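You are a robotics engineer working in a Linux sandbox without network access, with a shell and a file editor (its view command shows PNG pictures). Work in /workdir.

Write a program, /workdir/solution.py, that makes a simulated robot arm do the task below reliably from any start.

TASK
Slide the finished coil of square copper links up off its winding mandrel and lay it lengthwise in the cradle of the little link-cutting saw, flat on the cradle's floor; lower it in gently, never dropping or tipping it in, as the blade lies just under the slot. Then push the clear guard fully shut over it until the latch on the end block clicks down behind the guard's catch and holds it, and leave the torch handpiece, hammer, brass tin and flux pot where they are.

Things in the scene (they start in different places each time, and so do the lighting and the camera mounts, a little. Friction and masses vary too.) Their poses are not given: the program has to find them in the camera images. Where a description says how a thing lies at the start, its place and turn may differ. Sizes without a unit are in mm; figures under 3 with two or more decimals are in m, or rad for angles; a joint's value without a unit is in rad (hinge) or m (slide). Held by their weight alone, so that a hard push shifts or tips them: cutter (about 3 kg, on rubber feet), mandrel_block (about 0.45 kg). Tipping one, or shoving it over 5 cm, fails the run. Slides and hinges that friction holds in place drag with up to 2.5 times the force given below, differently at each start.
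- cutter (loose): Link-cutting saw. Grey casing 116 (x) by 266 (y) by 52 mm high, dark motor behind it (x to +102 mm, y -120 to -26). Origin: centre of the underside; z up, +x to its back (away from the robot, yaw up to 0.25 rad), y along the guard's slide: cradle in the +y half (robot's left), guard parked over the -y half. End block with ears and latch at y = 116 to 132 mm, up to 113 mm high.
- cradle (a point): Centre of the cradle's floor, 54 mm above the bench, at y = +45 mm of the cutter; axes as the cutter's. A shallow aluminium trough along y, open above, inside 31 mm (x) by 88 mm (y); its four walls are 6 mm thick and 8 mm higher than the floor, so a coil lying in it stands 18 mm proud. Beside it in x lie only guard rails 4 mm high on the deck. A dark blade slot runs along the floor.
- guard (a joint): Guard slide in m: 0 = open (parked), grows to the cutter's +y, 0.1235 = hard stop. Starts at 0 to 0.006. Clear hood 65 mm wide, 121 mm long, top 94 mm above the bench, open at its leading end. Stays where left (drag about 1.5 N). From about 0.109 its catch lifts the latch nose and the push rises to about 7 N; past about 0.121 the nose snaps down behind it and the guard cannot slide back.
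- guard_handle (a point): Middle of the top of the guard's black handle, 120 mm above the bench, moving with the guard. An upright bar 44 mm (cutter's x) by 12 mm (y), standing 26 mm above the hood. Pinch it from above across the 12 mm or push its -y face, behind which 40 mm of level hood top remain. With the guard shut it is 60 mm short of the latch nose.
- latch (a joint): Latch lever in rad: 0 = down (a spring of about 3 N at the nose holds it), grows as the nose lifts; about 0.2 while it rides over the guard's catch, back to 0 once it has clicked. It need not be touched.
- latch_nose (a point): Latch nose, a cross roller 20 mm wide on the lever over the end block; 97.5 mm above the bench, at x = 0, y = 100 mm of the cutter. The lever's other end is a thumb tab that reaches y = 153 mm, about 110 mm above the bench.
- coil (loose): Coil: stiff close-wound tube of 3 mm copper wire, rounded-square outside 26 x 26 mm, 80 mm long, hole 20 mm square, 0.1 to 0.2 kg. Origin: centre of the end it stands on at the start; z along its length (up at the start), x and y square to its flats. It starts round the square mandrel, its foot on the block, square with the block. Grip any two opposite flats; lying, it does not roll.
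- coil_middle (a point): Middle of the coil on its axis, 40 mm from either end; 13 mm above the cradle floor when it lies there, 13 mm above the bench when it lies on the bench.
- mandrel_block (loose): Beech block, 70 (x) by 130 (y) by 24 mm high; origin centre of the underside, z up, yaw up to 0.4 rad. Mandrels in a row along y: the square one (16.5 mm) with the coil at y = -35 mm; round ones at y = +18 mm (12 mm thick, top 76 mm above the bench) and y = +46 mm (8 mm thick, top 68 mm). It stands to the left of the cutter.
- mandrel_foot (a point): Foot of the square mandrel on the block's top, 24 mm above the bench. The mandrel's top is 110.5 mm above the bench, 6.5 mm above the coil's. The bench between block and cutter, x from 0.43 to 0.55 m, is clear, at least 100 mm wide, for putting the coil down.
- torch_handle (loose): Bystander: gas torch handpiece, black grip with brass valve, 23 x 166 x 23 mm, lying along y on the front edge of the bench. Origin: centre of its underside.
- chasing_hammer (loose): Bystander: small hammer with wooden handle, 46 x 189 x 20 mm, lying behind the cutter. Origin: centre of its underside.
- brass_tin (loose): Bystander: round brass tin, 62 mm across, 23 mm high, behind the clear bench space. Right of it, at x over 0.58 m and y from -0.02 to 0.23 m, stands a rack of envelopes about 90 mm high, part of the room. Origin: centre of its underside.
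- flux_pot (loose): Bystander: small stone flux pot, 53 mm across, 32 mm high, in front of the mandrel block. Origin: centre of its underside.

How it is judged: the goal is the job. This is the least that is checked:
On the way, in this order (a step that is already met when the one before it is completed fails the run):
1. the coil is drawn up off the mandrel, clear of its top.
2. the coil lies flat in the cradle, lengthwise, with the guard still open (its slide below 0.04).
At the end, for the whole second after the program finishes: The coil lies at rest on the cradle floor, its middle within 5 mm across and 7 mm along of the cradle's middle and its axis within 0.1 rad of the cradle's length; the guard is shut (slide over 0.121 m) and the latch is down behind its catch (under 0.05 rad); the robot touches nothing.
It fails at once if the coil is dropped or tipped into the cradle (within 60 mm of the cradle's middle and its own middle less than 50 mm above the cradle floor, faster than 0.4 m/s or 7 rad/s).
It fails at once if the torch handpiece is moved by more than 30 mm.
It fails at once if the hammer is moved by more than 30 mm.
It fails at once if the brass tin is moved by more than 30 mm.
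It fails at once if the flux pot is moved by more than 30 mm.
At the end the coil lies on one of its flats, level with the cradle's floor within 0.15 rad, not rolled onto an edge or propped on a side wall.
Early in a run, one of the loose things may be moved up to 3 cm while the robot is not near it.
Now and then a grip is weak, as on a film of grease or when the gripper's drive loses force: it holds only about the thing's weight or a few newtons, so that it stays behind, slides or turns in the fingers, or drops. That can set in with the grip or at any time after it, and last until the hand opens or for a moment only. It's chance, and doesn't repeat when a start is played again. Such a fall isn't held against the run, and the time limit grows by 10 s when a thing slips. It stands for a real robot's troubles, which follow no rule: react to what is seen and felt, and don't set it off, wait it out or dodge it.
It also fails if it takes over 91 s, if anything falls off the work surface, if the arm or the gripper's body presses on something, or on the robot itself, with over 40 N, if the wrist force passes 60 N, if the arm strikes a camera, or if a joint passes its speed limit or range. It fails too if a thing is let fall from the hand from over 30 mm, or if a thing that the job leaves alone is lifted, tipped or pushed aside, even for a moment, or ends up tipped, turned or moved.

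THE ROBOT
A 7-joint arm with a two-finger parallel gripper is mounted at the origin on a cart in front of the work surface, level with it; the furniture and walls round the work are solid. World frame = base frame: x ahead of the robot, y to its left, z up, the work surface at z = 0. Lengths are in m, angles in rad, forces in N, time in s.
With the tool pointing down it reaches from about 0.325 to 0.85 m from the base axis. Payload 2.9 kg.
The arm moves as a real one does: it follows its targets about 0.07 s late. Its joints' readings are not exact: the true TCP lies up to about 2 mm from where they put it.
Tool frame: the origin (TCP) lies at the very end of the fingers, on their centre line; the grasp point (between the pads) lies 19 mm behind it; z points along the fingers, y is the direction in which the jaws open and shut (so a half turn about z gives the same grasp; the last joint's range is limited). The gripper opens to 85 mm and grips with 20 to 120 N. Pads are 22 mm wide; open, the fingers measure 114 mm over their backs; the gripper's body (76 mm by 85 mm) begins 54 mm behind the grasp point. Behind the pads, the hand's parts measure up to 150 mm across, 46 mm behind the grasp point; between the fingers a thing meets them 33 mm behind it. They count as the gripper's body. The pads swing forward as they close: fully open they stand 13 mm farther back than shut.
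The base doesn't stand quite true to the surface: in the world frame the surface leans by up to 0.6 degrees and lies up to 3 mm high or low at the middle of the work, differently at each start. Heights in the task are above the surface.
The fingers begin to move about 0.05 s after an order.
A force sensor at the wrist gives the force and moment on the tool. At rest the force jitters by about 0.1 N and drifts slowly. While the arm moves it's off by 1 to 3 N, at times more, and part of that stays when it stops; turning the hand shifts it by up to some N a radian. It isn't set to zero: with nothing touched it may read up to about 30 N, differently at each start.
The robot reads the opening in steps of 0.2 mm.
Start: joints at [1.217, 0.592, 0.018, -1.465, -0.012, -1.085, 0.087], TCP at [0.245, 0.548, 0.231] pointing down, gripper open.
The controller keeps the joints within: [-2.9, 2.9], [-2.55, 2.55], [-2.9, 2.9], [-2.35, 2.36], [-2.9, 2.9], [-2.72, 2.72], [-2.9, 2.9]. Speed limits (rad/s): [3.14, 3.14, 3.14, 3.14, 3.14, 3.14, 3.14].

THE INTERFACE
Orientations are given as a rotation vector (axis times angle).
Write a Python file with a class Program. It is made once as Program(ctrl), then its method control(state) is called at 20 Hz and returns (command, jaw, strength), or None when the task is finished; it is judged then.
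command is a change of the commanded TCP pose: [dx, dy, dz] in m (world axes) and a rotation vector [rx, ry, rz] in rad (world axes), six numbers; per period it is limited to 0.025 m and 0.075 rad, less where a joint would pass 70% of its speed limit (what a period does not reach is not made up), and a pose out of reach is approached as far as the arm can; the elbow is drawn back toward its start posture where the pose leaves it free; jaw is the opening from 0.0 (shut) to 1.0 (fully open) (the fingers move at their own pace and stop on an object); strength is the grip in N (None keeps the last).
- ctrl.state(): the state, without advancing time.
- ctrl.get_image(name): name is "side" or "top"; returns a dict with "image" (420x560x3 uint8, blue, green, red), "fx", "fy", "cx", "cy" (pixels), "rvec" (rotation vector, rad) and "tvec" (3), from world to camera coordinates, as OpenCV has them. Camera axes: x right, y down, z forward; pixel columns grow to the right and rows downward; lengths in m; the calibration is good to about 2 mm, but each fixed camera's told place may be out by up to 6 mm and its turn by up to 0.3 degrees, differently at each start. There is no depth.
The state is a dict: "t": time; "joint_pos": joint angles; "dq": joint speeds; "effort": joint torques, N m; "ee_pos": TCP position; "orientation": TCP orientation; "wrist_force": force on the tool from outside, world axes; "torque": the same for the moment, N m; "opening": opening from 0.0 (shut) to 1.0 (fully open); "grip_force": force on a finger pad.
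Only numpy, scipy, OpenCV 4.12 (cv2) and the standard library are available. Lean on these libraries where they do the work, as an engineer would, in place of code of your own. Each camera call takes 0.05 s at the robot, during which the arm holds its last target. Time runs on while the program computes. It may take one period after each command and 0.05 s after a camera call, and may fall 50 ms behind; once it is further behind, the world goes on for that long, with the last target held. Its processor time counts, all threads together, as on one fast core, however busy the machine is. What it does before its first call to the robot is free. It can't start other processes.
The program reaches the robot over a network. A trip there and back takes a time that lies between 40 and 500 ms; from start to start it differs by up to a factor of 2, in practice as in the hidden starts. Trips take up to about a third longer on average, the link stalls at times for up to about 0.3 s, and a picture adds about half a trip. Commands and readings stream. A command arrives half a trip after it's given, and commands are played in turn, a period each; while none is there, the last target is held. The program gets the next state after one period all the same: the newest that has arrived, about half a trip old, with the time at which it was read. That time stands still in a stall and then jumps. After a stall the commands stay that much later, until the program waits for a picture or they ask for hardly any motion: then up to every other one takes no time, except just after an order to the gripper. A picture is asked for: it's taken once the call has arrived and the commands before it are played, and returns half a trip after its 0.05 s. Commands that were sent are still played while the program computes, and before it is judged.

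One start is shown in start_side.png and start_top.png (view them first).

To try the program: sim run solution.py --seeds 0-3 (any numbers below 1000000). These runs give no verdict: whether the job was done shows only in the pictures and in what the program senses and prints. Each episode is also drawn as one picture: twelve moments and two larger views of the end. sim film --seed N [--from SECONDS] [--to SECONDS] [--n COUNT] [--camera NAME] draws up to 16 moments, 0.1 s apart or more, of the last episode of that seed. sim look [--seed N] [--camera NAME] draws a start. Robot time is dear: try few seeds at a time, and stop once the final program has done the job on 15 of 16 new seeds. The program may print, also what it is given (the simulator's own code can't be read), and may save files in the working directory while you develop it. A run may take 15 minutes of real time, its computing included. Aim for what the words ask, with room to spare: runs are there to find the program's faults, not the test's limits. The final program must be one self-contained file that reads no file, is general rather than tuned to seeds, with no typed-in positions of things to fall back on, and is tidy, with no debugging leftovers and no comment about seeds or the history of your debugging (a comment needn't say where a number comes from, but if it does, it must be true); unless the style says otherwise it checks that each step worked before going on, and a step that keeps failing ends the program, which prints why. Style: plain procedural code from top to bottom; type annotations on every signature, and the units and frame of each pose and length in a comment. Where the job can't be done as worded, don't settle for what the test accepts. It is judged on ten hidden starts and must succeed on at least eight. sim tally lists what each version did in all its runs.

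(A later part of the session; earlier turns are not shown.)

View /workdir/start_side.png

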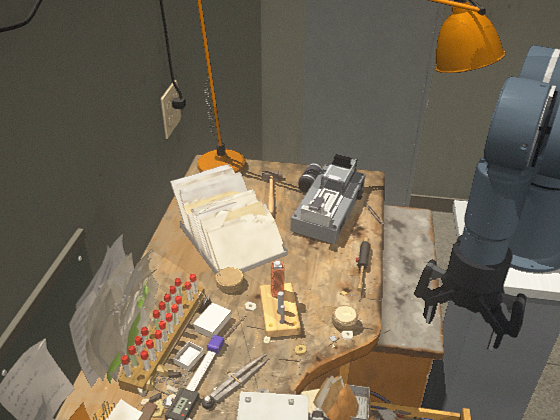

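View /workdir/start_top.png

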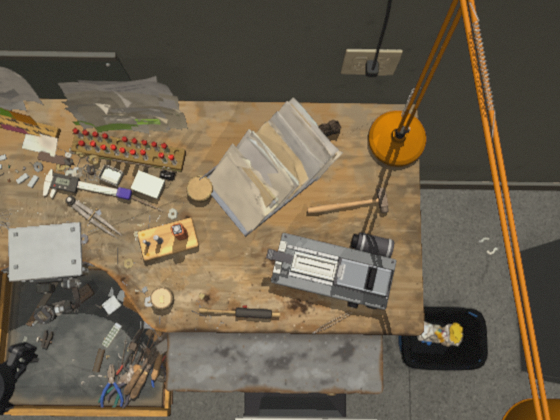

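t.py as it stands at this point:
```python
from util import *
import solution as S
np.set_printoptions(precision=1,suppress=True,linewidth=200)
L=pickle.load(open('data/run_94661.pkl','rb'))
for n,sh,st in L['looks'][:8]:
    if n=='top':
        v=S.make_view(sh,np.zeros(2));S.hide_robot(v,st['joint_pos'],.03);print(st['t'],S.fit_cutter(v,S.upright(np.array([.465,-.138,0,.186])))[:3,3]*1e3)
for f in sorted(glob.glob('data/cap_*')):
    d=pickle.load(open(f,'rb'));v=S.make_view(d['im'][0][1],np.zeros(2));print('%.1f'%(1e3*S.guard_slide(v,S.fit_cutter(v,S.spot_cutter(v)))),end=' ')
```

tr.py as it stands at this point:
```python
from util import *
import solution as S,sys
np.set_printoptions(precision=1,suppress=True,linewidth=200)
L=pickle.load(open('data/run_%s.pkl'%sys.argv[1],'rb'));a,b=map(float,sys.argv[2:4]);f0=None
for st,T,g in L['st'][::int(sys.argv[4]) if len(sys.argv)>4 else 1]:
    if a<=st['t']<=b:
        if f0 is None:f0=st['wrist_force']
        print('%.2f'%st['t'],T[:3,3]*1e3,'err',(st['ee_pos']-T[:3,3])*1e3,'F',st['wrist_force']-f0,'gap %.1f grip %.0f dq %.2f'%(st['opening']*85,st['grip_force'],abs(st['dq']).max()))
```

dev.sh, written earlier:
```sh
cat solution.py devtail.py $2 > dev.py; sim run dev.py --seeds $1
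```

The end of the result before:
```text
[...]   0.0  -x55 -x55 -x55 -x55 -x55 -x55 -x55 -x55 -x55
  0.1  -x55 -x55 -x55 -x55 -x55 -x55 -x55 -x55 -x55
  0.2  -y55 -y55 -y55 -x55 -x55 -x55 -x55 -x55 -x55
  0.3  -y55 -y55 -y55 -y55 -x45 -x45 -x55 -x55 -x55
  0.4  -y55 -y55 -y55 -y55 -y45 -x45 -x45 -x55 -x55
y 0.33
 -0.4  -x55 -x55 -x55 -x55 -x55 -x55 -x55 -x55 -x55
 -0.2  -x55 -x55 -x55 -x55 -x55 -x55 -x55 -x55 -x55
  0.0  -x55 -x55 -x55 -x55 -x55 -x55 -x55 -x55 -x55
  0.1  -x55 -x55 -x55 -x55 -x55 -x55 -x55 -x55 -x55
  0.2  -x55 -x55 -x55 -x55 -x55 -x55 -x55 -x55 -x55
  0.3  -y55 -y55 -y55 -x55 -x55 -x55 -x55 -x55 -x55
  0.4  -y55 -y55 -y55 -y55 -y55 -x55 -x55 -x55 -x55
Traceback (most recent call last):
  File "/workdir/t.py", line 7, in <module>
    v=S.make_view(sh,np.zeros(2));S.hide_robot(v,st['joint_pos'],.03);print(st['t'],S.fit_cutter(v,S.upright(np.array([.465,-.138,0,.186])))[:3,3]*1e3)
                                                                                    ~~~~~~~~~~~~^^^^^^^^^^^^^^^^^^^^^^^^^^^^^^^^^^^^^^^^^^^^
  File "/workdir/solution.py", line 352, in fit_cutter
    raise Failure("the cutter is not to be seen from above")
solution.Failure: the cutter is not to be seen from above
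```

```bash
cd /workdir; sed -i 's/\[:8\]/[:0]/' t.py; python3 t.py; echo; bash dev.sh 0; bash dev.sh 10
```

```text
5.0 3.5 4.5 75.8 1.5 6.8 76.0 5.8 5.5 2.8 77.3 4.8 3.8 6.5 
seed 0: ran (70.01 s, 1.0 s of it while the program computed)
  peaks (forces smoothed over 0.04 s; joint_speed as a share of its limit): {'wrist_N': 35.12, 'joint_speed': 0.49}
  printed:
      0.4 find_on_mandrel [581.  254.4  56.7] -0.144 | 0.5 b0.41 0.63 b0.42 0.63 b0.42
      0.4 fit_cutter [ 465.4 -138.     0. ] 0.186 | b0.43
      0.4 choose_grasp [574.8 255.3  50.7] lean [ -7.9 -54.4] spin -0.14
      4.1 find_on_mandrel [576.4 252.5  63.6] -0.154 | [-0.4 -1.5]:0.61 [1.  2.5]:0.44 0.54 b0.33 0.7 b0.33 0.7 b0.33
      7.6 grip_coil [7.8 0.  1.8] ang 55.1 gap 25.8 F 4
      8.9 creep False [570.1 254.   68.5]
     11.9 see_held [ 7.2 -0.   1.8] ang 55.1 | [ 0.3 -0.4]:0.62 [-0.   0.1]:0.39 0.76 0.76
     16.0 see_held [ 3.2 -0.  -0.8] ang 55.1 | [ 1.4 -0.4]:0.58 [-0.7  0.9]:0.86 0.85 0.85
     16.0 fit_cutter [ 463.1 -151.9   -0.4] 0.187 | b0.42
     19.6 creep True [485.6 144.   20.5]
     19.6 touch_down 6.8 goal [485.  143.6  13.8] lean [34.9 -0. ] spin -1.57
     23.4 fit_cutter [ 463.1 -151.9   -0.4] 0.187 | b0.42
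     23.4 find_anywhere [483.9 138.8  19. ] axis [  0.4 100.    0. ] | [-0.4 -1. ]:0.31 0.32 0.32 0.19 0.81 0.81 0.81 0.83
     23.4 in_cradle False [ 74.6 236.4 -50.7] | 
     23.4 choose_grasp [483.9 144.8  25.4] lean [35.  -0.1] spin -1.57
     28.4 creep False [483.6 144.9  26.3]
     29.0 grip_coil [9.2 0.  1.1] ang 54.9 gap 23.5 F 69
     32.2 see_held [ 7.2 -0.   1.3] ang 54.9 | [ 0.2 -0.4]:0.59 [-0.1  0.2]:0.87 0.84 0.85
     32.2 fit_cutter [ 462.3 -151.4   -0.4] 0.187 | b0.42
    hover [-0.2  0.4  4.4] [3.2 0.6 0. ] 3.284684486184977 0.8341042303142259
     37.8 creep True [ 455.9 -100.7   75.4]
     37.8 touch_down -0.6 goal [ 455.9 -101.1   76.2] lean [34.5  6.5] spin -1.38
     41.8 fit_cutter [ 462.1 -150.8    4. ] 0.187 | [ 0.5 -0. ]:0.75 [-1.1 -1.3]:0.35 0.83 b0.34
     41.8 find_anywhere [ 453.1 -103.8   70.2] axis [ 17.9 -98.4   0. ] | [-1.2 -0. ]:0.31 0.44 0.44 0.77 0.77 0.77 0.77 0.77
     41.8 in_cradle True [-0.2  2.8 -0.9] | 
     41.8 guard_slide 4.0
     46.1 creep False [ 477.1 -230.6  114.3]
     51.4 creep False [450.5 -89.9 108.6]
     52.5 creep False [450.3 -84.2 108. ]
     56.1 fit_cutter [ 462.2 -150.7    4.1] 0.187 | b0.33
     56.1 guard_slide 23.0
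     60.4 creep False [ 474.  -211.9  114.6]
     63.8 creep True [ 452.1 -103.6  112.3]
     64.9 creep True [ 454.6 -100.3  110.8]
     68.6 fit_cutter [ 462.3 -150.7    4.1] 0.188 | [-1.2  0. ]:0.30 b0.31
     68.6 guard_slide 125.0
    68.6 s: the coil is in the cradle and the guard is latched
    log 94661
seed 0 drawn, picture: /workdir/pics/film_19_0.png
1 run
seed 10: ran (54.83 s, 1.96 s of it while the program computed)
  peaks (forces smoothed over 0.04 s; joint_speed as a share of its limit): {'wrist_N': 18.02, 'joint_speed': 0.61}
  printed:
      0.3 find_on_mandrel [547.8 276.   56.9] 0.271 | 0.57 b0.34 0.65 b0.36 0.67 b0.35
      0.3 fit_cutter [ 470.2 -109.2    0. ] -0.180 | b0.36
      0.3 choose_grasp [540.3 273.9  49.5] lean [ 12.  -43.4] spin 0.27
      3.7 find_on_mandrel [548.2 274.7  63. ] 0.271 | [-0.1  0.6]:0.47 [-0.2  1.6]:0.45 0.54 b0.22 0.58 b0.23 0.62 b0.23
      5.9 grip_coil [11.6  0.  -0.8] ang 44.9 gap 23.9 F 72
      7.2 creep False [540.7 274.2  66.2]
     10.1 see_held [13.1 -0.  -1.9] ang 44.9 | [ 0.3 -0. ]:0.51 [-0.2  0.2]:0.32 0.84 0.85
     16.5 creep True [492.6 134.1  19.8]
     16.5 touch_down 0.0 goal [492.5 135.9  20. ] lean [-31.9 -31.9] spin 2.36
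     20.0 fit_cutter [ 478.5 -129.4    0. ] -0.174 | b0.38
     20.0 find_anywhere [487.8 145.3  14.8] axis [-70.   71.4   0. ] | [0.1 0.7]:0.31 0.32 0.32 0.85 0.85 0.85 0.85 0.85
     20.0 in_cradle False [-38.5 227.2 -50.2] | 
     20.0 choose_grasp [492.  141.   21.1] lean [-25.  -24.5] spin -0.80
     25.6 creep False [492.1 141.2  21.4]
     26.0 grip_coil [-9.1 -0.   1. ] ang 54.8 gap 23.7 F 72
     31.0 see_held [-6.4  0.   1.3] ang 54.8 | [ 0.7 -0.7]:0.42 [-0.5  1. ]:0.77 0.86 0.86
     31.0 fit_cutter [ 477.1 -127.8   -1. ] -0.174 | b0.38
    hover [-0.3  0.2  2.8] [ 0.9 -0.2  0. ] 1.3843640662193624 0.7738741504323804
     37.0 creep True [486.7 -78.6  73.4]
     37.0 touch_down 0.1 goal [486.3 -79.   73.6] lean [34.6 -6.1] spin 1.40
     40.7 fit_cutter [ 477.  -127.6    1.8] -0.173 | [ 0.4 -0.3]:0.72 [-0.2 -1. ]:0.30 0.77 b0.31
     40.7 find_anywhere [483.7 -81.2  69.3] axis [18.1 98.4  0. ] | [-0.4  0. ]:0.31 0.36 0.35 0.71 0.71 0.71 0.71 0.74
     40.7 in_cradle True [-1.4  1.9  0.7] | 
     40.7 guard_slide 6.5
     44.8 creep False [ 463.6 -205.3  112.5]
     48.4 creep True [483.1 -80.5 108.8]
     49.5 creep True [486.4 -78.1 108.2]
     53.1 fit_cutter [ 477.2 -127.6    1.6] -0.173 | b0.29 b0.29
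     53.1 guard_slide 124.8
    53.1 s: the coil is in the cradle and the guard is latched
    log 79503
seed 10 drawn, picture: /workdir/pics/film_20_10.png
1 run
```

```bash
cd /workdir; python3 tr.py 94661 45.5 50 2; python3 tr.py 94661 62 66 2; sim film --seed 0 --from 45.5 --to 50 --n 8
```

```bash
cd /workdir; python3 tr.py 94661 3.5 9.5 3;python3 tr.py 94661 34.5 38.5 3; python3 tr.py 79503 34 38 3;  python3 tr.py 79503 44.5 50.5 3
```

```text
45.52 [ 477.3 -230.9  124.1] err [-2.5  0.8  5.7] F [0. 0. 0.] gap 38.0 grip 0 dq 0.09
45.62 [ 477.3 -230.9  121.1] err [-3.   0.8  5. ] F [-0.5  0.2 -0.1] gap 38.0 grip 0 dq 0.08
45.72 [ 477.3 -230.9  118.1] err [-1.2  0.4  5.8] F [0.2 0.6 0.3] gap 38.0 grip 0 dq 0.07
45.82 [ 477.3 -230.9  115.1] err [-0.5  0.3  6.3] F [0.  0.2 0.3] gap 38.0 grip 0 dq 0.07
45.91 [ 477.3 -230.9  114.1] err [-0.3  0.3  4.7] F [ 0.3 -0.1  0.2] gap 38.0 grip 0 dq 0.08
46.02 [ 477.3 -230.9  114.1] err [-0.1  0.2  1.5] F [0.4 0.1 0.2] gap 38.0 grip 0 dq 0.07
46.11 [ 477.1 -229.8  114.1] err [-0.3 -0.8 -0.7] F [-0.  -0.1 -0. ] gap 38.0 grip 0 dq 0.05
46.21 [ 476.5 -226.6  114.1] err [ 0.6 -4.  -0.5] F [ 0.2 -0.   0.4] gap 38.0 grip 0 dq 0.05
46.31 [ 475.5 -221.7  114. ] err [ 2.3 -8.5  0. ] F [ 0.2 -0.2  0. ] gap 38.0 grip 0 dq 0.07
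46.42 [ 474.3 -215.3  114. ] err [  3.2 -13.4  -0.6] F [ 0.   0.3 -0.3] gap 38.0 grip 0 dq 0.10
46.52 [ 472.9 -207.7  113.9] err [  3.4 -17.8  -1.9] F [ 0.5 -0.4  0.1] gap 38.0 grip 0 dq 0.14
46.62 [ 471.3 -199.2  113.8] err [  3.6 -17.3  -2.7] F [-1.3 -2.8  2. ] gap 38.0 grip 1 dq 0.15
46.72 [ 469.5 -189.9  113.7] err [  5.9 -18.2  -1.2] F [-1.4 -2.  -1.1] gap 38.0 grip 1 dq 0.17
46.82 [ 467.7 -180.3  113.7] err [  8.2 -19.9   0.9] F [-0.5 -0.   0.3] gap 38.0 grip 0 dq 0.18
46.92 [ 465.8 -170.5  113.6] err [  9.6 -21.    2.1] F [1.1 0.9 1. ] gap 38.0 grip 0 dq 0.19
47.02 [ 464.  -160.8  113.5] err [  7.2 -21.3   1.5] F [-0.5 -0.2  0.1] gap 38.0 grip 0 dq 0.20
47.12 [ 462.3 -151.6  113.4] err [  5.5 -20.8   0.9] F [-0.1  0.1  0.5] gap 38.0 grip 0 dq 0.21
47.22 [ 460.6 -143.   113.3] err [  4.7 -19.7   0.7] F [ 0.8  0.4 -0.8] gap 38.0 grip 0 dq 0.20
47.32 [ 459.2 -135.4  113.3] err [  4.  -18.    0.6] F [0.8 0.2 0.3] gap 38.0 grip 0 dq 0.20
47.42 [ 458.  -129.   113.2] err [  3.4 -15.6   0.5] F [0.7 0.6 0.8] gap 38.0 grip 0 dq 0.19
47.51 [ 457.1 -124.1  113.2] err [  2.8 -13.3   0.4] F [ 0.2 -0.3  0.4] gap 38.0 grip 0 dq 0.17
47.61 [ 456.5 -121.   113.1] err [ 2.  -9.7  0.3] F [-0.5  0.1 -0.1] gap 38.0 grip 0 dq 0.14
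47.71 [ 456.3 -119.9  113.1] err [ 1.1 -5.4  0.2] F [-0.2  0.4  0.2] gap 38.0 grip 0 dq 0.11
47.81 [ 456.3 -119.9  113.1] err [ 0.4 -1.7  0.2] F [ 0.5 -0.   0.4] gap 38.0 grip 0 dq 0.08
47.91 [ 456.3 -119.9  113.1] err [-0.4  0.  -0. ] F [0.6 0.5 0.2] gap 38.0 grip 0 dq 0.04
48.02 [ 456.2 -119.4  113. ] err [-0.6  0.3 -0.1] F [0.5 0.4 0.4] gap 38.0 grip 0 dq 0.03
48.12 [ 456.  -118.4  112.9] err [-0.6 -0.2 -0. ] F [0.  0.3 0.1] gap 38.0 grip 0 dq 0.03
48.21 [ 455.8 -117.4  112.7] err [-1.3 -2.2  0.4] F [ 0.2 -0.4  0.4] gap 38.0 grip 0 dq 0.06
48.32 [ 455.6 -116.5  112.6] err [-1.6 -2.5  1. ] F [-0.1 -0.1  0.3] gap 38.0 grip 0 dq 0.06
48.41 [ 455.4 -115.5  112.4] err [-1.5 -2.1  1.3] F [0.5 0.5 0.3] gap 38.0 grip 0 dq 0.06
48.52 [ 455.2 -114.5  112.3] err [-1.5 -1.6  1.8] F [-0.1  0.2  0.5] gap 38.0 grip 0 dq 0.05
48.62 [ 455.1 -113.5  112.2] err [ 0.1 -1.7  2.6] F [ 0.4 -0.2  0.7] gap 38.0 grip 0 dq 0.05
48.72 [ 454.9 -112.6  112. ] err [-0.1 -1.6  1.7] F [ 0.2 -0.2  0.3] gap 38.0 grip 0 dq 0.04
48.81 [ 454.7 -111.6  111.9] err [-0.6 -1.6  0.9] F [0.  0.2 0.2] gap 38.0 grip 0 dq 0.04
48.91 [ 454.5 -110.6  111.7] err [-1.  -1.6  0.5] F [0.2 0.  0.4] gap 38.0 grip 0 dq 0.04
49.01 [ 454.3 -109.7  111.6] err [-1.2 -1.6  0.5] F [0.3 0.2 0.6] gap 38.0 grip 0 dq 0.04
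49.11 [ 454.1 -108.7  111.4] err [-1.2 -1.6  0.6] F [ 0.2 -0.2  0.6] gap 38.0 grip 0 dq 0.04
49.21 [ 454.  -107.7  111.3] err [-0.  -1.9  0.6] F [0.2 0.5 0.6] gap 38.0 grip 0 dq 0.04
49.31 [ 453.8 -106.7  111.1] err [ 0.5 -2.   0.6] F [0.  0.4 0.7] gap 38.0 grip 0 dq 0.03
49.41 [ 453.6 -105.8  111. ] err [ 0.9 -2.   0.7] F [ 0.2 -0.1  0.5] gap 38.0 grip 0 dq 0.03
49.51 [ 453.4 -104.8  110.8] err [ 1.3 -2.1  0.8] F [ 0.  -0.1  0.3] gap 38.0 grip 0 dq 0.03
49.61 [ 453.2 -103.8  110.7] err [ 1.6 -2.1  0.9] F [0.3 0.4 0.5] gap 38.0 grip 0 dq 0.03
49.72 [ 453.  -102.9  110.5] err [ 2.  -2.1  0.9] F [0.2 0.1 0.5] gap 38.0 grip 0 dq 0.03
49.81 [ 452.8 -101.9  110.4] err [ 2.2 -2.3  1. ] F [ 0.2 -0.1  0.4] gap 38.0 grip 0 dq 0.03
49.92 [ 452.7 -100.9  110.2] err [ 2.6 -2.2  1.1] F [0.1 0.1 0.2] gap 38.0 grip 0 dq 0.03
62.01 [ 456.3 -119.8  113.1] err [-0.3  0.2 -0.1] F [0. 0. 0.] gap 38.0 grip 1 dq 0.02
62.11 [ 456.1 -118.8  113. ] err [-0.1 -0.6  0.1] F [-0.  -0.   0.2] gap 38.0 grip 1 dq 0.01
62.20 [ 455.9 -117.8  112.8] err [-0.  -1.2  0.2] F [-0.3 -0.1  0.2] gap 38.0 grip 1 dq 0.01
62.30 [ 455.8 -116.8  112.7] err [ 0.1 -2.   0.3] F [-0.2 -0.3  0.3] gap 38.0 grip 1 dq 0.01
62.40 [ 455.6 -115.9  112.5] err [ 0.3 -2.5  0.4] F [-0.7 -0.5  0.6] gap 38.0 grip 1 dq 0.03
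62.50 [ 455.4 -114.9  112.4] err [ 0.3 -2.4  0.6] F [-0.4 -0.4 -2.9] gap 38.0 grip 1 dq 0.04
62.61 [ 455.2 -113.9  112.2] err [ 0.3 -2.3  1.1] F [-0.9 -0.2 -3.2] gap 38.0 grip 1 dq 0.04
62.71 [ 455.  -113.   112.1] err [ 0.4 -2.   1.4] F [-1.1 -0.5 -3.3] gap 38.0 grip 1 dq 0.04
62.80 [ 454.8 -112.   111.9] err [ 0.9 -2.3  1.7] F [-0.  -2.7 -4.7] gap 38.0 grip 2 dq 0.03
62.90 [ 454.6 -111.   111.8] err [ 0.3 -2.5  1.8] F [ 1.4 -3.7 -3. ] gap 38.0 grip 3 dq 0.03
63.00 [ 454.5 -110.   111.6] err [ 0.4 -2.4  1.9] F [ 1.8 -3.7 -2.4] gap 38.0 grip 3 dq 0.03
63.10 [ 454.3 -109.1  111.5] err [ 0.3 -2.5  2.1] F [ 2.3 -4.  -1.8] gap 38.0 grip 3 dq 0.03
63.21 [ 454.1 -108.1  111.3] err [ 0.3 -2.4  2.2] F [ 2.7 -4.4 -1.5] gap 38.0 grip 3 dq 0.03
63.30 [ 453.9 -107.1  111.2] err [ 0.2 -2.5  2.3] F [ 3.5 -4.4 -1.4] gap 38.0 grip 3 dq 0.03
63.40 [ 453.7 -106.2  111. ] err [ 0.4 -2.6  2.4] F [ 2.5 -4.7  0.2] gap 38.0 grip 3 dq 0.03
63.50 [ 453.5 -105.2  110.9] err [ 0.6 -2.9  2.6] F [ 2.2 -4.9  1.2] gap 38.0 grip 3 dq 0.03
63.60 [ 453.4 -104.2  110.7] err [ 0.4 -2.6  2.6] F [ 1.6 -3.7  2.8] gap 38.0 grip 3 dq 0.03
63.70 [ 453.5 -104.8  110.8] err [-1.   0.1  1.9] F [-0.6  1.1 -1.4] gap 38.0 grip 0 dq 0.04
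63.80 [ 453.5 -104.8  110.8] err [-1.   1.6  1.4] F [-0.8  1.5 -1.8] gap 38.0 grip 0 dq 0.04
63.91 [ 453.5 -104.8  110.8] err [-0.5  1.8  1.4] F [-1.4  1.5 -1.7] gap 38.0 grip 0 dq 0.01
64.00 [ 453.3 -104.1  110.7] err [-0.4  0.6  1.6] F [-1.3  1.4 -1.5] gap 38.0 grip 0 dq 0.01
64.10 [ 453.2 -103.3  110.6] err [-0.2 -0.5  1.3] F [-1.   1.9 -1.5] gap 38.0 grip 0 dq 0.03
64.21 [ 453.  -102.5  110.5] err [-0.6 -1.5  0.5] F [-1.3  1.6 -1.3] gap 38.0 grip 0 dq 0.01
64.30 [ 452.9 -101.7  110.4] err [-0.5 -2.2  0.2] F [-1.6  1.3 -1.3] gap 38.0 grip 0 dq 0.03
64.40 [ 452.7 -101.   110.2] err [ 0.  -2.1  0.3] F [-1.2  0.5 -1.4] gap 38.0 grip 1 dq 0.02
64.51 [ 452.6 -100.2  110.1] err [ 0.3 -2.3  0.5] F [-1.8 -0.5 -2.2] gap 38.0 grip 1 dq 0.03
64.61 [452.4 -99.4 110. ] err [ 0.8 -2.4  0.7] F [-1.6 -1.8 -2.7] gap 38.0 grip 2 dq 0.02
64.71 [452.4 -99.  109.9] err [ 1.4 -2.2  0.7] F [-0.7 -3.4 -3.4] gap 38.0 grip 2 dq 0.02
64.81 [ 452.7 -100.9  110.2] err [1.6 0.4 0.5] F [ 0.2 -4.7 -3.6] gap 38.0 grip 3 dq 0.02
64.91 [ 453.2 -103.5  110.2] err [1.6 3.4 0.6] F [ 0.7 -5.3 -4.4] gap 38.0 grip 4 dq 0.01
65.00 [ 454.2 -108.7  110.2] err [0.6 8.5 0.6] F [ 0.6 -5.4 -3.6] gap 38.0 grip 4 dq 0.01
65.10 [ 455.  -113.   110.2] err [-0.3 12.8  0.4] F [ 0.  -5.   0.5] gap 38.0 grip 3 dq 0.07
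65.21 [ 455.2 -113.7  111.1] err [-2.1 11.2 -1.4] F [-2.   1.9 -1.2] gap 38.0 grip 0 dq 0.12
65.30 [ 455.2 -113.7  116.7] err [-2.4  5.3 -7.8] F [-1.3  1.2 -1.2] gap 38.0 grip 0 dq 0.14
65.41 [ 455.2 -113.7  125.2] err [ -0.2   0.4 -15.7] F [-0.8  1.2 -1.9] gap 38.0 grip 0 dq 0.09
65.50 [ 455.2 -113.7  133.8] err [ -1.8   0.9 -23.3] F [-0.5  1.3 -1.2] gap 38.0 grip 0 dq 0.16
65.57 [ 455.2 -113.7  139.4] err [ -3.6   1.9 -27.5] F [-1.3  1.6 -2.4] gap 38.0 grip 0 dq 0.21
65.57 [ 455.2 -113.7  141.1] err [ -3.6   1.9 -29.1] F [-1.3  1.6 -2.4] gap 38.0 grip 0 dq 0.21
65.80 [ 455.2 -113.7  146.5] err [  1.2  -0.8 -11.6] F [-0.2  1.1  0.9] gap 38.0 grip 0 dq 0.07
65.91 [ 455.2 -113.7  153.7] err [ -0.5  -0.9 -18.2] F [-1.   2.  -2.3] gap 38.0 grip 0 dq 0.15
picture: /workdir/pics/part_1_0.png
```

```text
3.53 [542.4 260.1 130.7] err [0.9 0.1 1.9] F [0. 0. 0.] gap 46.0 grip 0 dq 0.08
3.68 [542.  260.  131.2] err [0.7 0.2 0.3] F [-0.  -0.3  0.3] gap 46.0 grip 0 dq 0.07
4.42 [539.  258.9 135.8] err [ 3.5  1.5 -4.8] F [-0.1 -0.2  0.4] gap 46.0 grip 0 dq 0.00
4.57 [538.  258.5 137.1] err [ 3.2 -1.  -6.4] F [ 0.2 -0.5  0. ] gap 46.0 grip 0 dq 0.11
4.72 [540.6 258.1 130.6] err [-2.4  0.7  2.6] F [-0.   0.1  0.4] gap 46.0 grip 0 dq 0.05
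4.87 [545.5 257.3 118.4] err [-7.2  0.8 16.2] F [-0.  -1.  -0.2] gap 46.0 grip 0 dq 0.06
5.02 [551.8 256.3 103. ] err [-10.9   2.2  29. ] F [-0.1 -0.9  1.4] gap 46.0 grip 0 dq 0.16
5.17 [558.3 255.3  86.8] err [-11.    3.3  26.8] F [-0.7 -1.4 -0.3] gap 46.0 grip 0 dq 0.24
5.33 [564.2 254.4  72.2] err [-9.3  1.1 22.2] F [-0.2 -0.3 -0.3] gap 46.0 grip 0 dq 0.21
5.47 [568.5 253.7  61.6] err [-7.2  0.6 17.5] F [-0.4 -0.4  0.5] gap 46.0 grip 0 dq 0.18
5.62 [570.1 253.5  57.6] err [-3.5  0.1  8.5] F [-0.3 -0.1  0.5] gap 46.0 grip 0 dq 0.13
5.78 [570.1 253.5  57.6] err [-0.3 -0.3  0.4] F [ 0.1 -0.5  0.3] gap 46.0 grip 0 dq 0.06
5.92 [570.1 253.5  57.6] err [ 0.2 -0.3 -0.2] F [ 0.2 -0.2  1. ] gap 46.0 grip 0 dq 0.05
6.08 [570.1 253.5  57.6] err [-0.1 -0.7 -0.8] F [-0.1 -0.1  0.7] gap 46.0 grip 0 dq 0.04
6.22 [570.1 253.5  57.6] err [-0.2 -0.6 -1.4] F [-0.  -0.4  0.5] gap 27.8 grip 0 dq 0.04
6.38 [570.1 253.5  57.6] err [ 0.2 -1.2 -1.2] F [ 0.5 -0.4  0.6] gap 23.9 grip 72 dq 0.04
6.53 [570.1 253.5  57.6] err [ 0.1 -0.  -0.8] F [-0.2 -0.5 -0.9] gap 25.2 grip 24 dq 0.03
6.67 [570.1 253.5  57.6] err [0.4 0.4 0.3] F [-0.1 -0.5  0.1] gap 25.8 grip 4 dq 0.03
6.83 [570.1 253.5  57.6] err [0.4 0.6 0.4] F [-0.  -0.4  0. ] gap 25.8 grip 4 dq 0.03
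6.97 [570.1 253.5  57.6] err [0.4 0.7 0.4] F [-0.2 -0.3  0. ] gap 25.8 grip 4 dq 0.03
7.12 [570.1 253.5  57.6] err [0.4 0.9 0.5] F [-0.2 -0.4  0. ] gap 25.8 grip 4 dq 0.02
7.27 [570.1 253.5  57.6] err [0.5 0.9 0.5] F [-0.4 -0.3 -0.1] gap 25.8 grip 4 dq 0.02
7.42 [570.1 253.5  57.6] err [0.5 1.  0.6] F [-0.3 -0.4 -0.2] gap 25.8 grip 4 dq 0.02
7.57 [570.1 253.5  58.1] err [0.5 1.  0.1] F [-0.1 -0.4 -0. ] gap 25.8 grip 4 dq 0.02
7.72 [570.1 253.5  59.6] err [ 0.3  0.5 -1.6] F [0.3 0.2 0.8] gap 25.8 grip 4 dq 0.02
7.87 [570.1 253.5  61.1] err [ 0.1  0.5 -2.6] F [ 0.2 -0.5  0.1] gap 25.8 grip 4 dq 0.03
8.02 [570.1 253.5  62.6] err [ 0.1  1.4 -2.9] F [-0.  -0.7  0.1] gap 25.8 grip 4 dq 0.03
8.18 [570.1 253.5  64.1] err [-0.1  1.7 -3.7] F [ 0.  -1.1 -1.1] gap 23.9 grip 73 dq 0.02
8.32 [570.1 253.5  65.6] err [-0.1  2.5 -4.2] F [-0.2 -1.9 -0.9] gap 23.9 grip 73 dq 0.02
8.47 [570.1 253.5  67.1] err [-0.1  3.3 -4.6] F [-0.3 -1.6 -1. ] gap 23.9 grip 73 dq 0.02
8.62 [570.1 253.5  68.6] err [-0.7  2.1 -4.8] F [-0.2 -0.9 -1.7] gap 23.9 grip 73 dq 0.02
8.77 [570.1 253.5  69.6] err [-0.2  0.9 -2.6] F [ 0.5 -0.3 -1. ] gap 23.9 grip 73 dq 0.02
8.92 [570.1 253.5  70.1] err [-0.   0.4 -1.1] F [-0.2 -0.4 -0.8] gap 23.9 grip 73 dq 0.02
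9.07 [570.1 253.5  72.5] err [ 0.   0.3 -2.8] F [-0.3 -0.6 -1.1] gap 23.9 grip 73 dq 0.01
9.22 [570.1 253.5  76.7] err [ 0.1  0.8 -6.4] F [-0.4 -0.7 -1.6] gap 23.9 grip 73 dq 0.03
9.38 [570.1 253.5  82.4] err [ 0.2 -0.7 -7.7] F [ 0.3  0.7 -1.2] gap 23.9 grip 73 dq 0.06
34.58 [ 452.9 -102.1  101.8] err [-1.4 -1.4 -1.1] F [0. 0. 0.] gap 23.5 grip 69 dq 0.02
34.73 [ 452.9 -102.1  101.8] err [-0.3  0.8 -0.5] F [0.6 0.8 0.5] gap 23.5 grip 69 dq 0.03
35.09 [ 454.  -101.8  101.8] err [-0.5  0.7 -0.4] F [0.7 0.4 0.1] gap 23.5 grip 69 dq 0.01
35.23 [ 455.9 -101.1  101.8] err [-2.3 -0.1 -0.3] F [0.6 0.5 0.4] gap 23.5 grip 69 dq 0.02
35.38 [ 455.9 -101.1  100. ] err [-1.2  0.9  1.4] F [0.4 0.8 0.4] gap 23.5 grip 69 dq 0.04
35.53 [ 455.9 -101.1   98.2] err [0.3 0.8 3.4] F [0.3 0.1 0.4] gap 23.5 grip 69 dq 0.02
35.69 [ 455.9 -101.1   96.4] err [0.4 0.2 5.1] F [0.6 0.3 0.4] gap 23.5 grip 69 dq 0.01
35.83 [ 455.9 -101.1   95.5] err [ 0.5 -0.   6. ] F [0.3 0.6 0.4] gap 23.5 grip 69 dq 0.02
35.99 [ 455.9 -101.1   94.1] err [ 2.2 -1.1  5. ] F [0.7 0.3 0.7] gap 23.5 grip 69 dq 0.04
36.13 [ 455.9 -101.1   92.3] err [ 2.3 -1.1  4.5] F [0.3 0.4 0.8] gap 23.5 grip 69 dq 0.03
36.28 [ 455.9 -101.1   90.5] err [ 1.4 -0.5  3.6] F [0.2 0.5 0.2] gap 23.5 grip 69 dq 0.03
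36.44 [ 455.9 -101.1   88.7] err [ 0.4 -0.   2.9] F [0.3 0.5 0.4] gap 23.5 grip 69 dq 0.03
36.59 [ 455.9 -101.1   86.9] err [0.3 0.1 2.8] F [0.5 0.7 0.7] gap 23.5 grip 69 dq 0.02
36.74 [ 455.9 -101.1   85.1] err [0.1 0.1 2.8] F [0.3 0.6 0.3] gap 23.5 grip 69 dq 0.02
36.88 [ 455.9 -101.1   83.3] err [0.1 0.2 2.8] F [0.6 0.7 0.6] gap 23.5 grip 69 dq 0.03
37.04 [ 455.9 -101.1   81.5] err [0.1 0.1 2.7] F [0.7 0.2 0.3] gap 23.5 grip 69 dq 0.02
37.19 [ 455.9 -101.1   79.7] err [0.1 0.2 2.7] F [0.8 0.2 0.7] gap 23.5 grip 69 dq 0.02
37.33 [ 455.9 -101.1   77.9] err [0.1 0.2 2.8] F [0.6 0.4 0.6] gap 23.5 grip 69 dq 0.02
37.49 [ 455.9 -101.1   76.1] err [0.  0.1 2.7] F [0.5 0.1 0.5] gap 23.5 grip 69 dq 0.02
37.64 [ 455.9 -101.1   74.3] err [0.1 0.2 2.7] F [0.4 0.3 0.4] gap 23.5 grip 69 dq 0.02
37.78 [ 455.9 -101.1   75.6] err [0.1 0.2 0. ] F [ 0.6 -0.1  6.5] gap 23.5 grip 69 dq 0.01
37.94 [ 455.9 -101.1   75.6] err [ 0.2  0.6 -0.4] F [ 0.4 -0.9 20.5] gap 23.5 grip 71 dq 0.01
38.08 [ 455.9 -101.1   75.6] err [-0.   0.6 -1.6] F [1.3 0.8 1.1] gap 34.2 grip 0 dq 0.03
38.24 [ 455.9 -101.1   75.6] err [-0.8  0.8 -1.6] F [0.6 0.1 1.8] gap 46.0 grip 0 dq 0.01
38.39 [ 455.9 -101.1   82. ] err [-0.8  0.8 -7.9] F [0.9 0.3 1.8] gap 46.0 grip 0 dq 0.01
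34.01 [485.8 -79.  100.7] err [ 0.1 -0.4  0.1] F [0. 0. 0.] gap 23.7 grip 71 dq 0.03
34.43 [486.2 -79.  100.7] err [-0.3  0.1  0.4] F [-0.3 -0.5  0.1] gap 23.7 grip 71 dq 0.01
34.58 [486.3 -79.   99.5] err [ 0.7 -0.5  1.9] F [-0.2 -0.6 -0.2] gap 23.7 grip 71 dq 0.02
34.73 [486.3 -79.   97.7] err [ 0.7 -0.1  4.2] F [-0.3 -0.2 -0.5] gap 23.7 grip 71 dq 0.02
34.88 [486.3 -79.   95.9] err [ 0.8 -0.2  6. ] F [-0.5 -0.1  0.1] gap 23.7 grip 71 dq 0.02
35.03 [486.3 -79.   94.2] err [-0.4  0.8  4.9] F [-0.7 -0.1 -0.1] gap 23.7 grip 71 dq 0.05
35.18 [486.3 -79.   92.4] err [-1.7  1.8  3.6] F [-0.9  0.   0.5] gap 23.7 grip 71 dq 0.06
35.33 [486.3 -79.   90.6] err [-0.5  0.7  2.6] F [-0.4 -0.   0.1] gap 23.7 grip 71 dq 0.02
35.48 [486.3 -79.   88.8] err [-0.2  0.5  2.5] F [-0.3  0.1 -0.1] gap 23.7 grip 71 dq 0.03
35.63 [486.3 -79.   87. ] err [-0.1  0.3  2.3] F [-0.1 -0.1  0.3] gap 23.7 grip 71 dq 0.02
35.78 [486.3 -79.   85.2] err [-0.   0.2  2.3] F [-0.1 -0.  -0.2] gap 23.7 grip 71 dq 0.02
35.93 [486.3 -79.   83.4] err [0.  0.2 2.2] F [-0.3 -0.3  0.2] gap 23.7 grip 71 dq 0.03
36.08 [486.3 -79.   81.6] err [0.1 0.2 2.2] F [-0.2  0.2  0.1] gap 23.7 grip 71 dq 0.03
36.23 [486.3 -79.   79.8] err [0.  0.1 2.2] F [-0.5 -0.   0.2] gap 23.7 grip 71 dq 0.02
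36.38 [486.3 -79.   78. ] err [0.  0.2 2.2] F [-0.2 -0.1  0.1] gap 23.7 grip 71 dq 0.03
36.53 [486.3 -79.   76.2] err [0.1 0.2 2.2] F [-0.6 -0.2  0.3] gap 23.7 grip 71 dq 0.02
36.68 [486.3 -79.   74.4] err [0.1 0.2 2.2] F [-0.1 -0.3  0.3] gap 23.7 grip 71 dq 0.02
36.83 [486.3 -79.   72.6] err [0.1 0.2 2.2] F [-0.1 -0.3  0. ] gap 23.7 grip 71 dq 0.02
36.98 [486.3 -79.   73.6] err [0.3 0.3 0. ] F [-1.1 -1.   9.8] gap 23.7 grip 72 dq 0.02
37.13 [486.3 -79.   73.6] err [ 0.6  0.5 -0.3] F [-1.8 -1.5 19.8] gap 23.7 grip 73 dq 0.01
37.28 [486.3 -79.   73.6] err [ 0.1  0.3 -1.2] F [-1.1  0.1  1.6] gap 41.7 grip 0 dq 0.02
37.43 [486.3 -79.   80.1] err [ 0.   0.2 -7.8] F [0.1 0.1 1. ] gap 46.0 grip 0 dq 0.01
37.58 [486.3 -79.   93.1] err [ -0.2  -0.  -20.4] F [-0.6  0.2 -0.3] gap 46.0 grip 0 dq 0.06
37.73 [486.3 -79.  102.8] err [ -1.    0.9 -16.1] F [-0.1  0.6  0.7] gap 46.0 grip 0 dq 0.23
37.88 [486.3 -79.  106.7] err [ 1.9 -0.6 -4.2] F [-0.1  0.2  1.9] gap 46.0 grip 0 dq 0.12
44.55 [ 463.4 -205.4  112.6] err [1.4 0.2 7.8] F [0. 0. 0.] gap 38.0 grip 0 dq 0.07
44.70 [ 463.4 -205.4  111.6] err [0.4 0.3 2.6] F [-0.1 -0.2  0.4] gap 38.0 grip 0 dq 0.07
44.85 [ 463.8 -203.1  111.6] err [-0.8 -2.2 -0.6] F [ 0.3 -0.  -0. ] gap 38.0 grip 0 dq 0.03
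45.00 [ 465.  -196.5  111.5] err [-2.  -7.8 -1.8] F [-0.1 -0.2 -0.3] gap 38.0 grip 0 dq 0.06
45.15 [ 466.7 -186.6  111.4] err [ -2.4 -12.8  -4.1] F [-0.1 -0.1 -0.3] gap 38.0 grip 0 dq 0.11
45.30 [ 468.9 -174.3  111.3] err [ -1.6 -17.   -1.4] F [-0.6 -3.2 -1.7] gap 38.0 grip 1 dq 0.15
45.45 [ 471.3 -160.6  111.2] err [ -1.7 -17.8   0.3] F [ 0.4 -3.4 -1.3] gap 38.0 grip 1 dq 0.17
45.60 [ 473.8 -146.2  111. ] err [ -2.  -18.4   0.8] F [ 0.3 -3.4  1.8] gap 38.0 grip 2 dq 0.19
45.75 [ 476.2 -132.2  110.9] err [ -2.2 -18.1   1. ] F [-0.6 -4.   4. ] gap 38.0 grip 2 dq 0.19
45.90 [ 478.5 -119.3  110.8] err [ -2.4 -16.3   0.6] F [ 0.4 -3.1  3.7] gap 38.0 grip 2 dq 0.18
46.05 [ 480.4 -108.5  110.7] err [ -2.2 -13.7   0.4] F [ 0.1 -3.4  3.6] gap 38.0 grip 2 dq 0.16
46.20 [ 481.7 -100.8  110.6] err [ -1.7 -10.1   0.3] F [-0.1 -3.2  3.1] gap 38.0 grip 2 dq 0.13
46.35 [482.4 -96.9 110.6] err [-1.  -5.3  0.2] F [ 0.1 -2.9  3.1] gap 38.0 grip 2 dq 0.09
46.50 [482.5 -96.6 110.6] err [-0.2 -0.7  0.1] F [ 0.  -2.8  2.8] gap 38.0 grip 1 dq 0.04
46.65 [482.5 -96.1 110.5] err [-0.2 -0.3  0.1] F [-0.  -2.9  2.7] gap 38.0 grip 1 dq 0.00
46.80 [482.8 -94.7 110.3] err [-0.5 -1.4  0.1] F [ 0.3 -3.   2.5] gap 38.0 grip 1 dq 0.01
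46.95 [483.1 -93.2 110.1] err [-0.9 -2.4  0.1] F [ 0.8 -2.9  2.6] gap 38.0 grip 1 dq 0.03
47.10 [483.3 -91.7 109.8] err [-1.3 -3.3  0.1] F [ 1.  -3.   2.2] gap 38.0 grip 1 dq 0.03
47.25 [483.6 -90.3 109.6] err [-1.5 -3.2  0.2] F [ 1.  -2.7  2.6] gap 38.0 grip 1 dq 0.04
47.40 [483.8 -88.8 109.4] err [-1.5 -1.7  0.2] F [ 0.8 -3.2  1.9] gap 38.0 grip 2 dq 0.04
47.55 [484.1 -87.3 109.2] err [-1.6 -2.4  0.4] F [ 1.8 -6.7  0.1] gap 38.0 grip 3 dq 0.02
47.70 [484.3 -85.9 108.9] err [-1.7 -2.7  0.6] F [ 2.1 -7.2  0.1] gap 38.0 grip 3 dq 0.02
47.85 [484.6 -84.4 108.7] err [-1.7 -2.7  0.8] F [ 2.3 -7.6  2.3] gap 38.0 grip 4 dq 0.02
48.00 [484.9 -83.  108.5] err [-1.6 -2.7  1. ] F [ 1.8 -8.   3.7] gap 38.0 grip 4 dq 0.02
48.15 [485.1 -81.5 108.3] err [-1.7 -2.8  1.2] F [ 2.1 -8.6  4.3] gap 38.0 grip 4 dq 0.02
48.30 [485.4 -80.  108.1] err [-1.7 -2.6  1.3] F [ 2.2 -6.6  5.8] gap 38.0 grip 3 dq 0.04
48.45 [485.  -82.1 108.4] err [-2.3  2.9  0.1] F [-0.1  0.8  0.5] gap 38.0 grip 0 dq 0.03
48.60 [485.1 -81.7 108.3] err [-1.5  2.6 -0.1] F [ 0.1 -0.1  0.2] gap 38.0 grip 0 dq 0.04
48.75 [485.3 -80.5 108.1] err [-0.8  0.8  0.2] F [ 0.2 -0.2  0.4] gap 38.0 grip 0 dq 0.01
48.90 [485.5 -79.4 108. ] err [-0.5 -0.5  0.4] F [ 0.  -0.3  0.3] gap 38.0 grip 0 dq 0.01
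49.05 [485.7 -78.2 107.8] err [-0.3 -1.7  0.6] F [0.  0.2 0.5] gap 38.0 grip 0 dq 0.02
49.20 [485.9 -77.  107.6] err [-0.1 -2.1  0.5] F [0.2 0.4 0.5] gap 38.0 grip 0 dq 0.02
49.35 [486.  -76.2 107.5] err [ 0.1 -2.7  0.7] F [ 0.1 -0.1  0.2] gap 38.0 grip 0 dq 0.03
49.50 [485.7 -77.9 107.7] err [ 0.9 -0.1  0.5] F [ 1.2 -6.3 -2.7] gap 38.0 grip 3 dq 0.02
49.65 [484.9 -83.  107.7] err [1.5 4.8 0.5] F [ 1.5 -6.7 -0.1] gap 38.0 grip 3 dq 0.01
49.80 [483.6 -90.  107.7] err [ 2.6 11.7  0.3] F [ 0.7 -2.1  1.6] gap 38.0 grip 1 dq 0.08
49.95 [483.5 -90.7 110.9] err [ 1.6  5.9 -3.2] F [-0.1  0.6  0.6] gap 38.0 grip 0 dq 0.13
50.10 [483.5 -90.7 122.7] err [ -0.1   1.2 -15.2] F [ 0.   0.  -0.2] gap 38.0 grip 0 dq 0.04
50.25 [483.5 -90.7 134.6] err [ -2.4   1.6 -18.7] F [-0.2  0.6  0. ] gap 38.0 grip 0 dq 0.28
50.40 [483.5 -90.7 138.5] err [-0.9  2.1 -7.2] F [-0.2  0.8  0.3] gap 38.0 grip 0 dq 0.17
```

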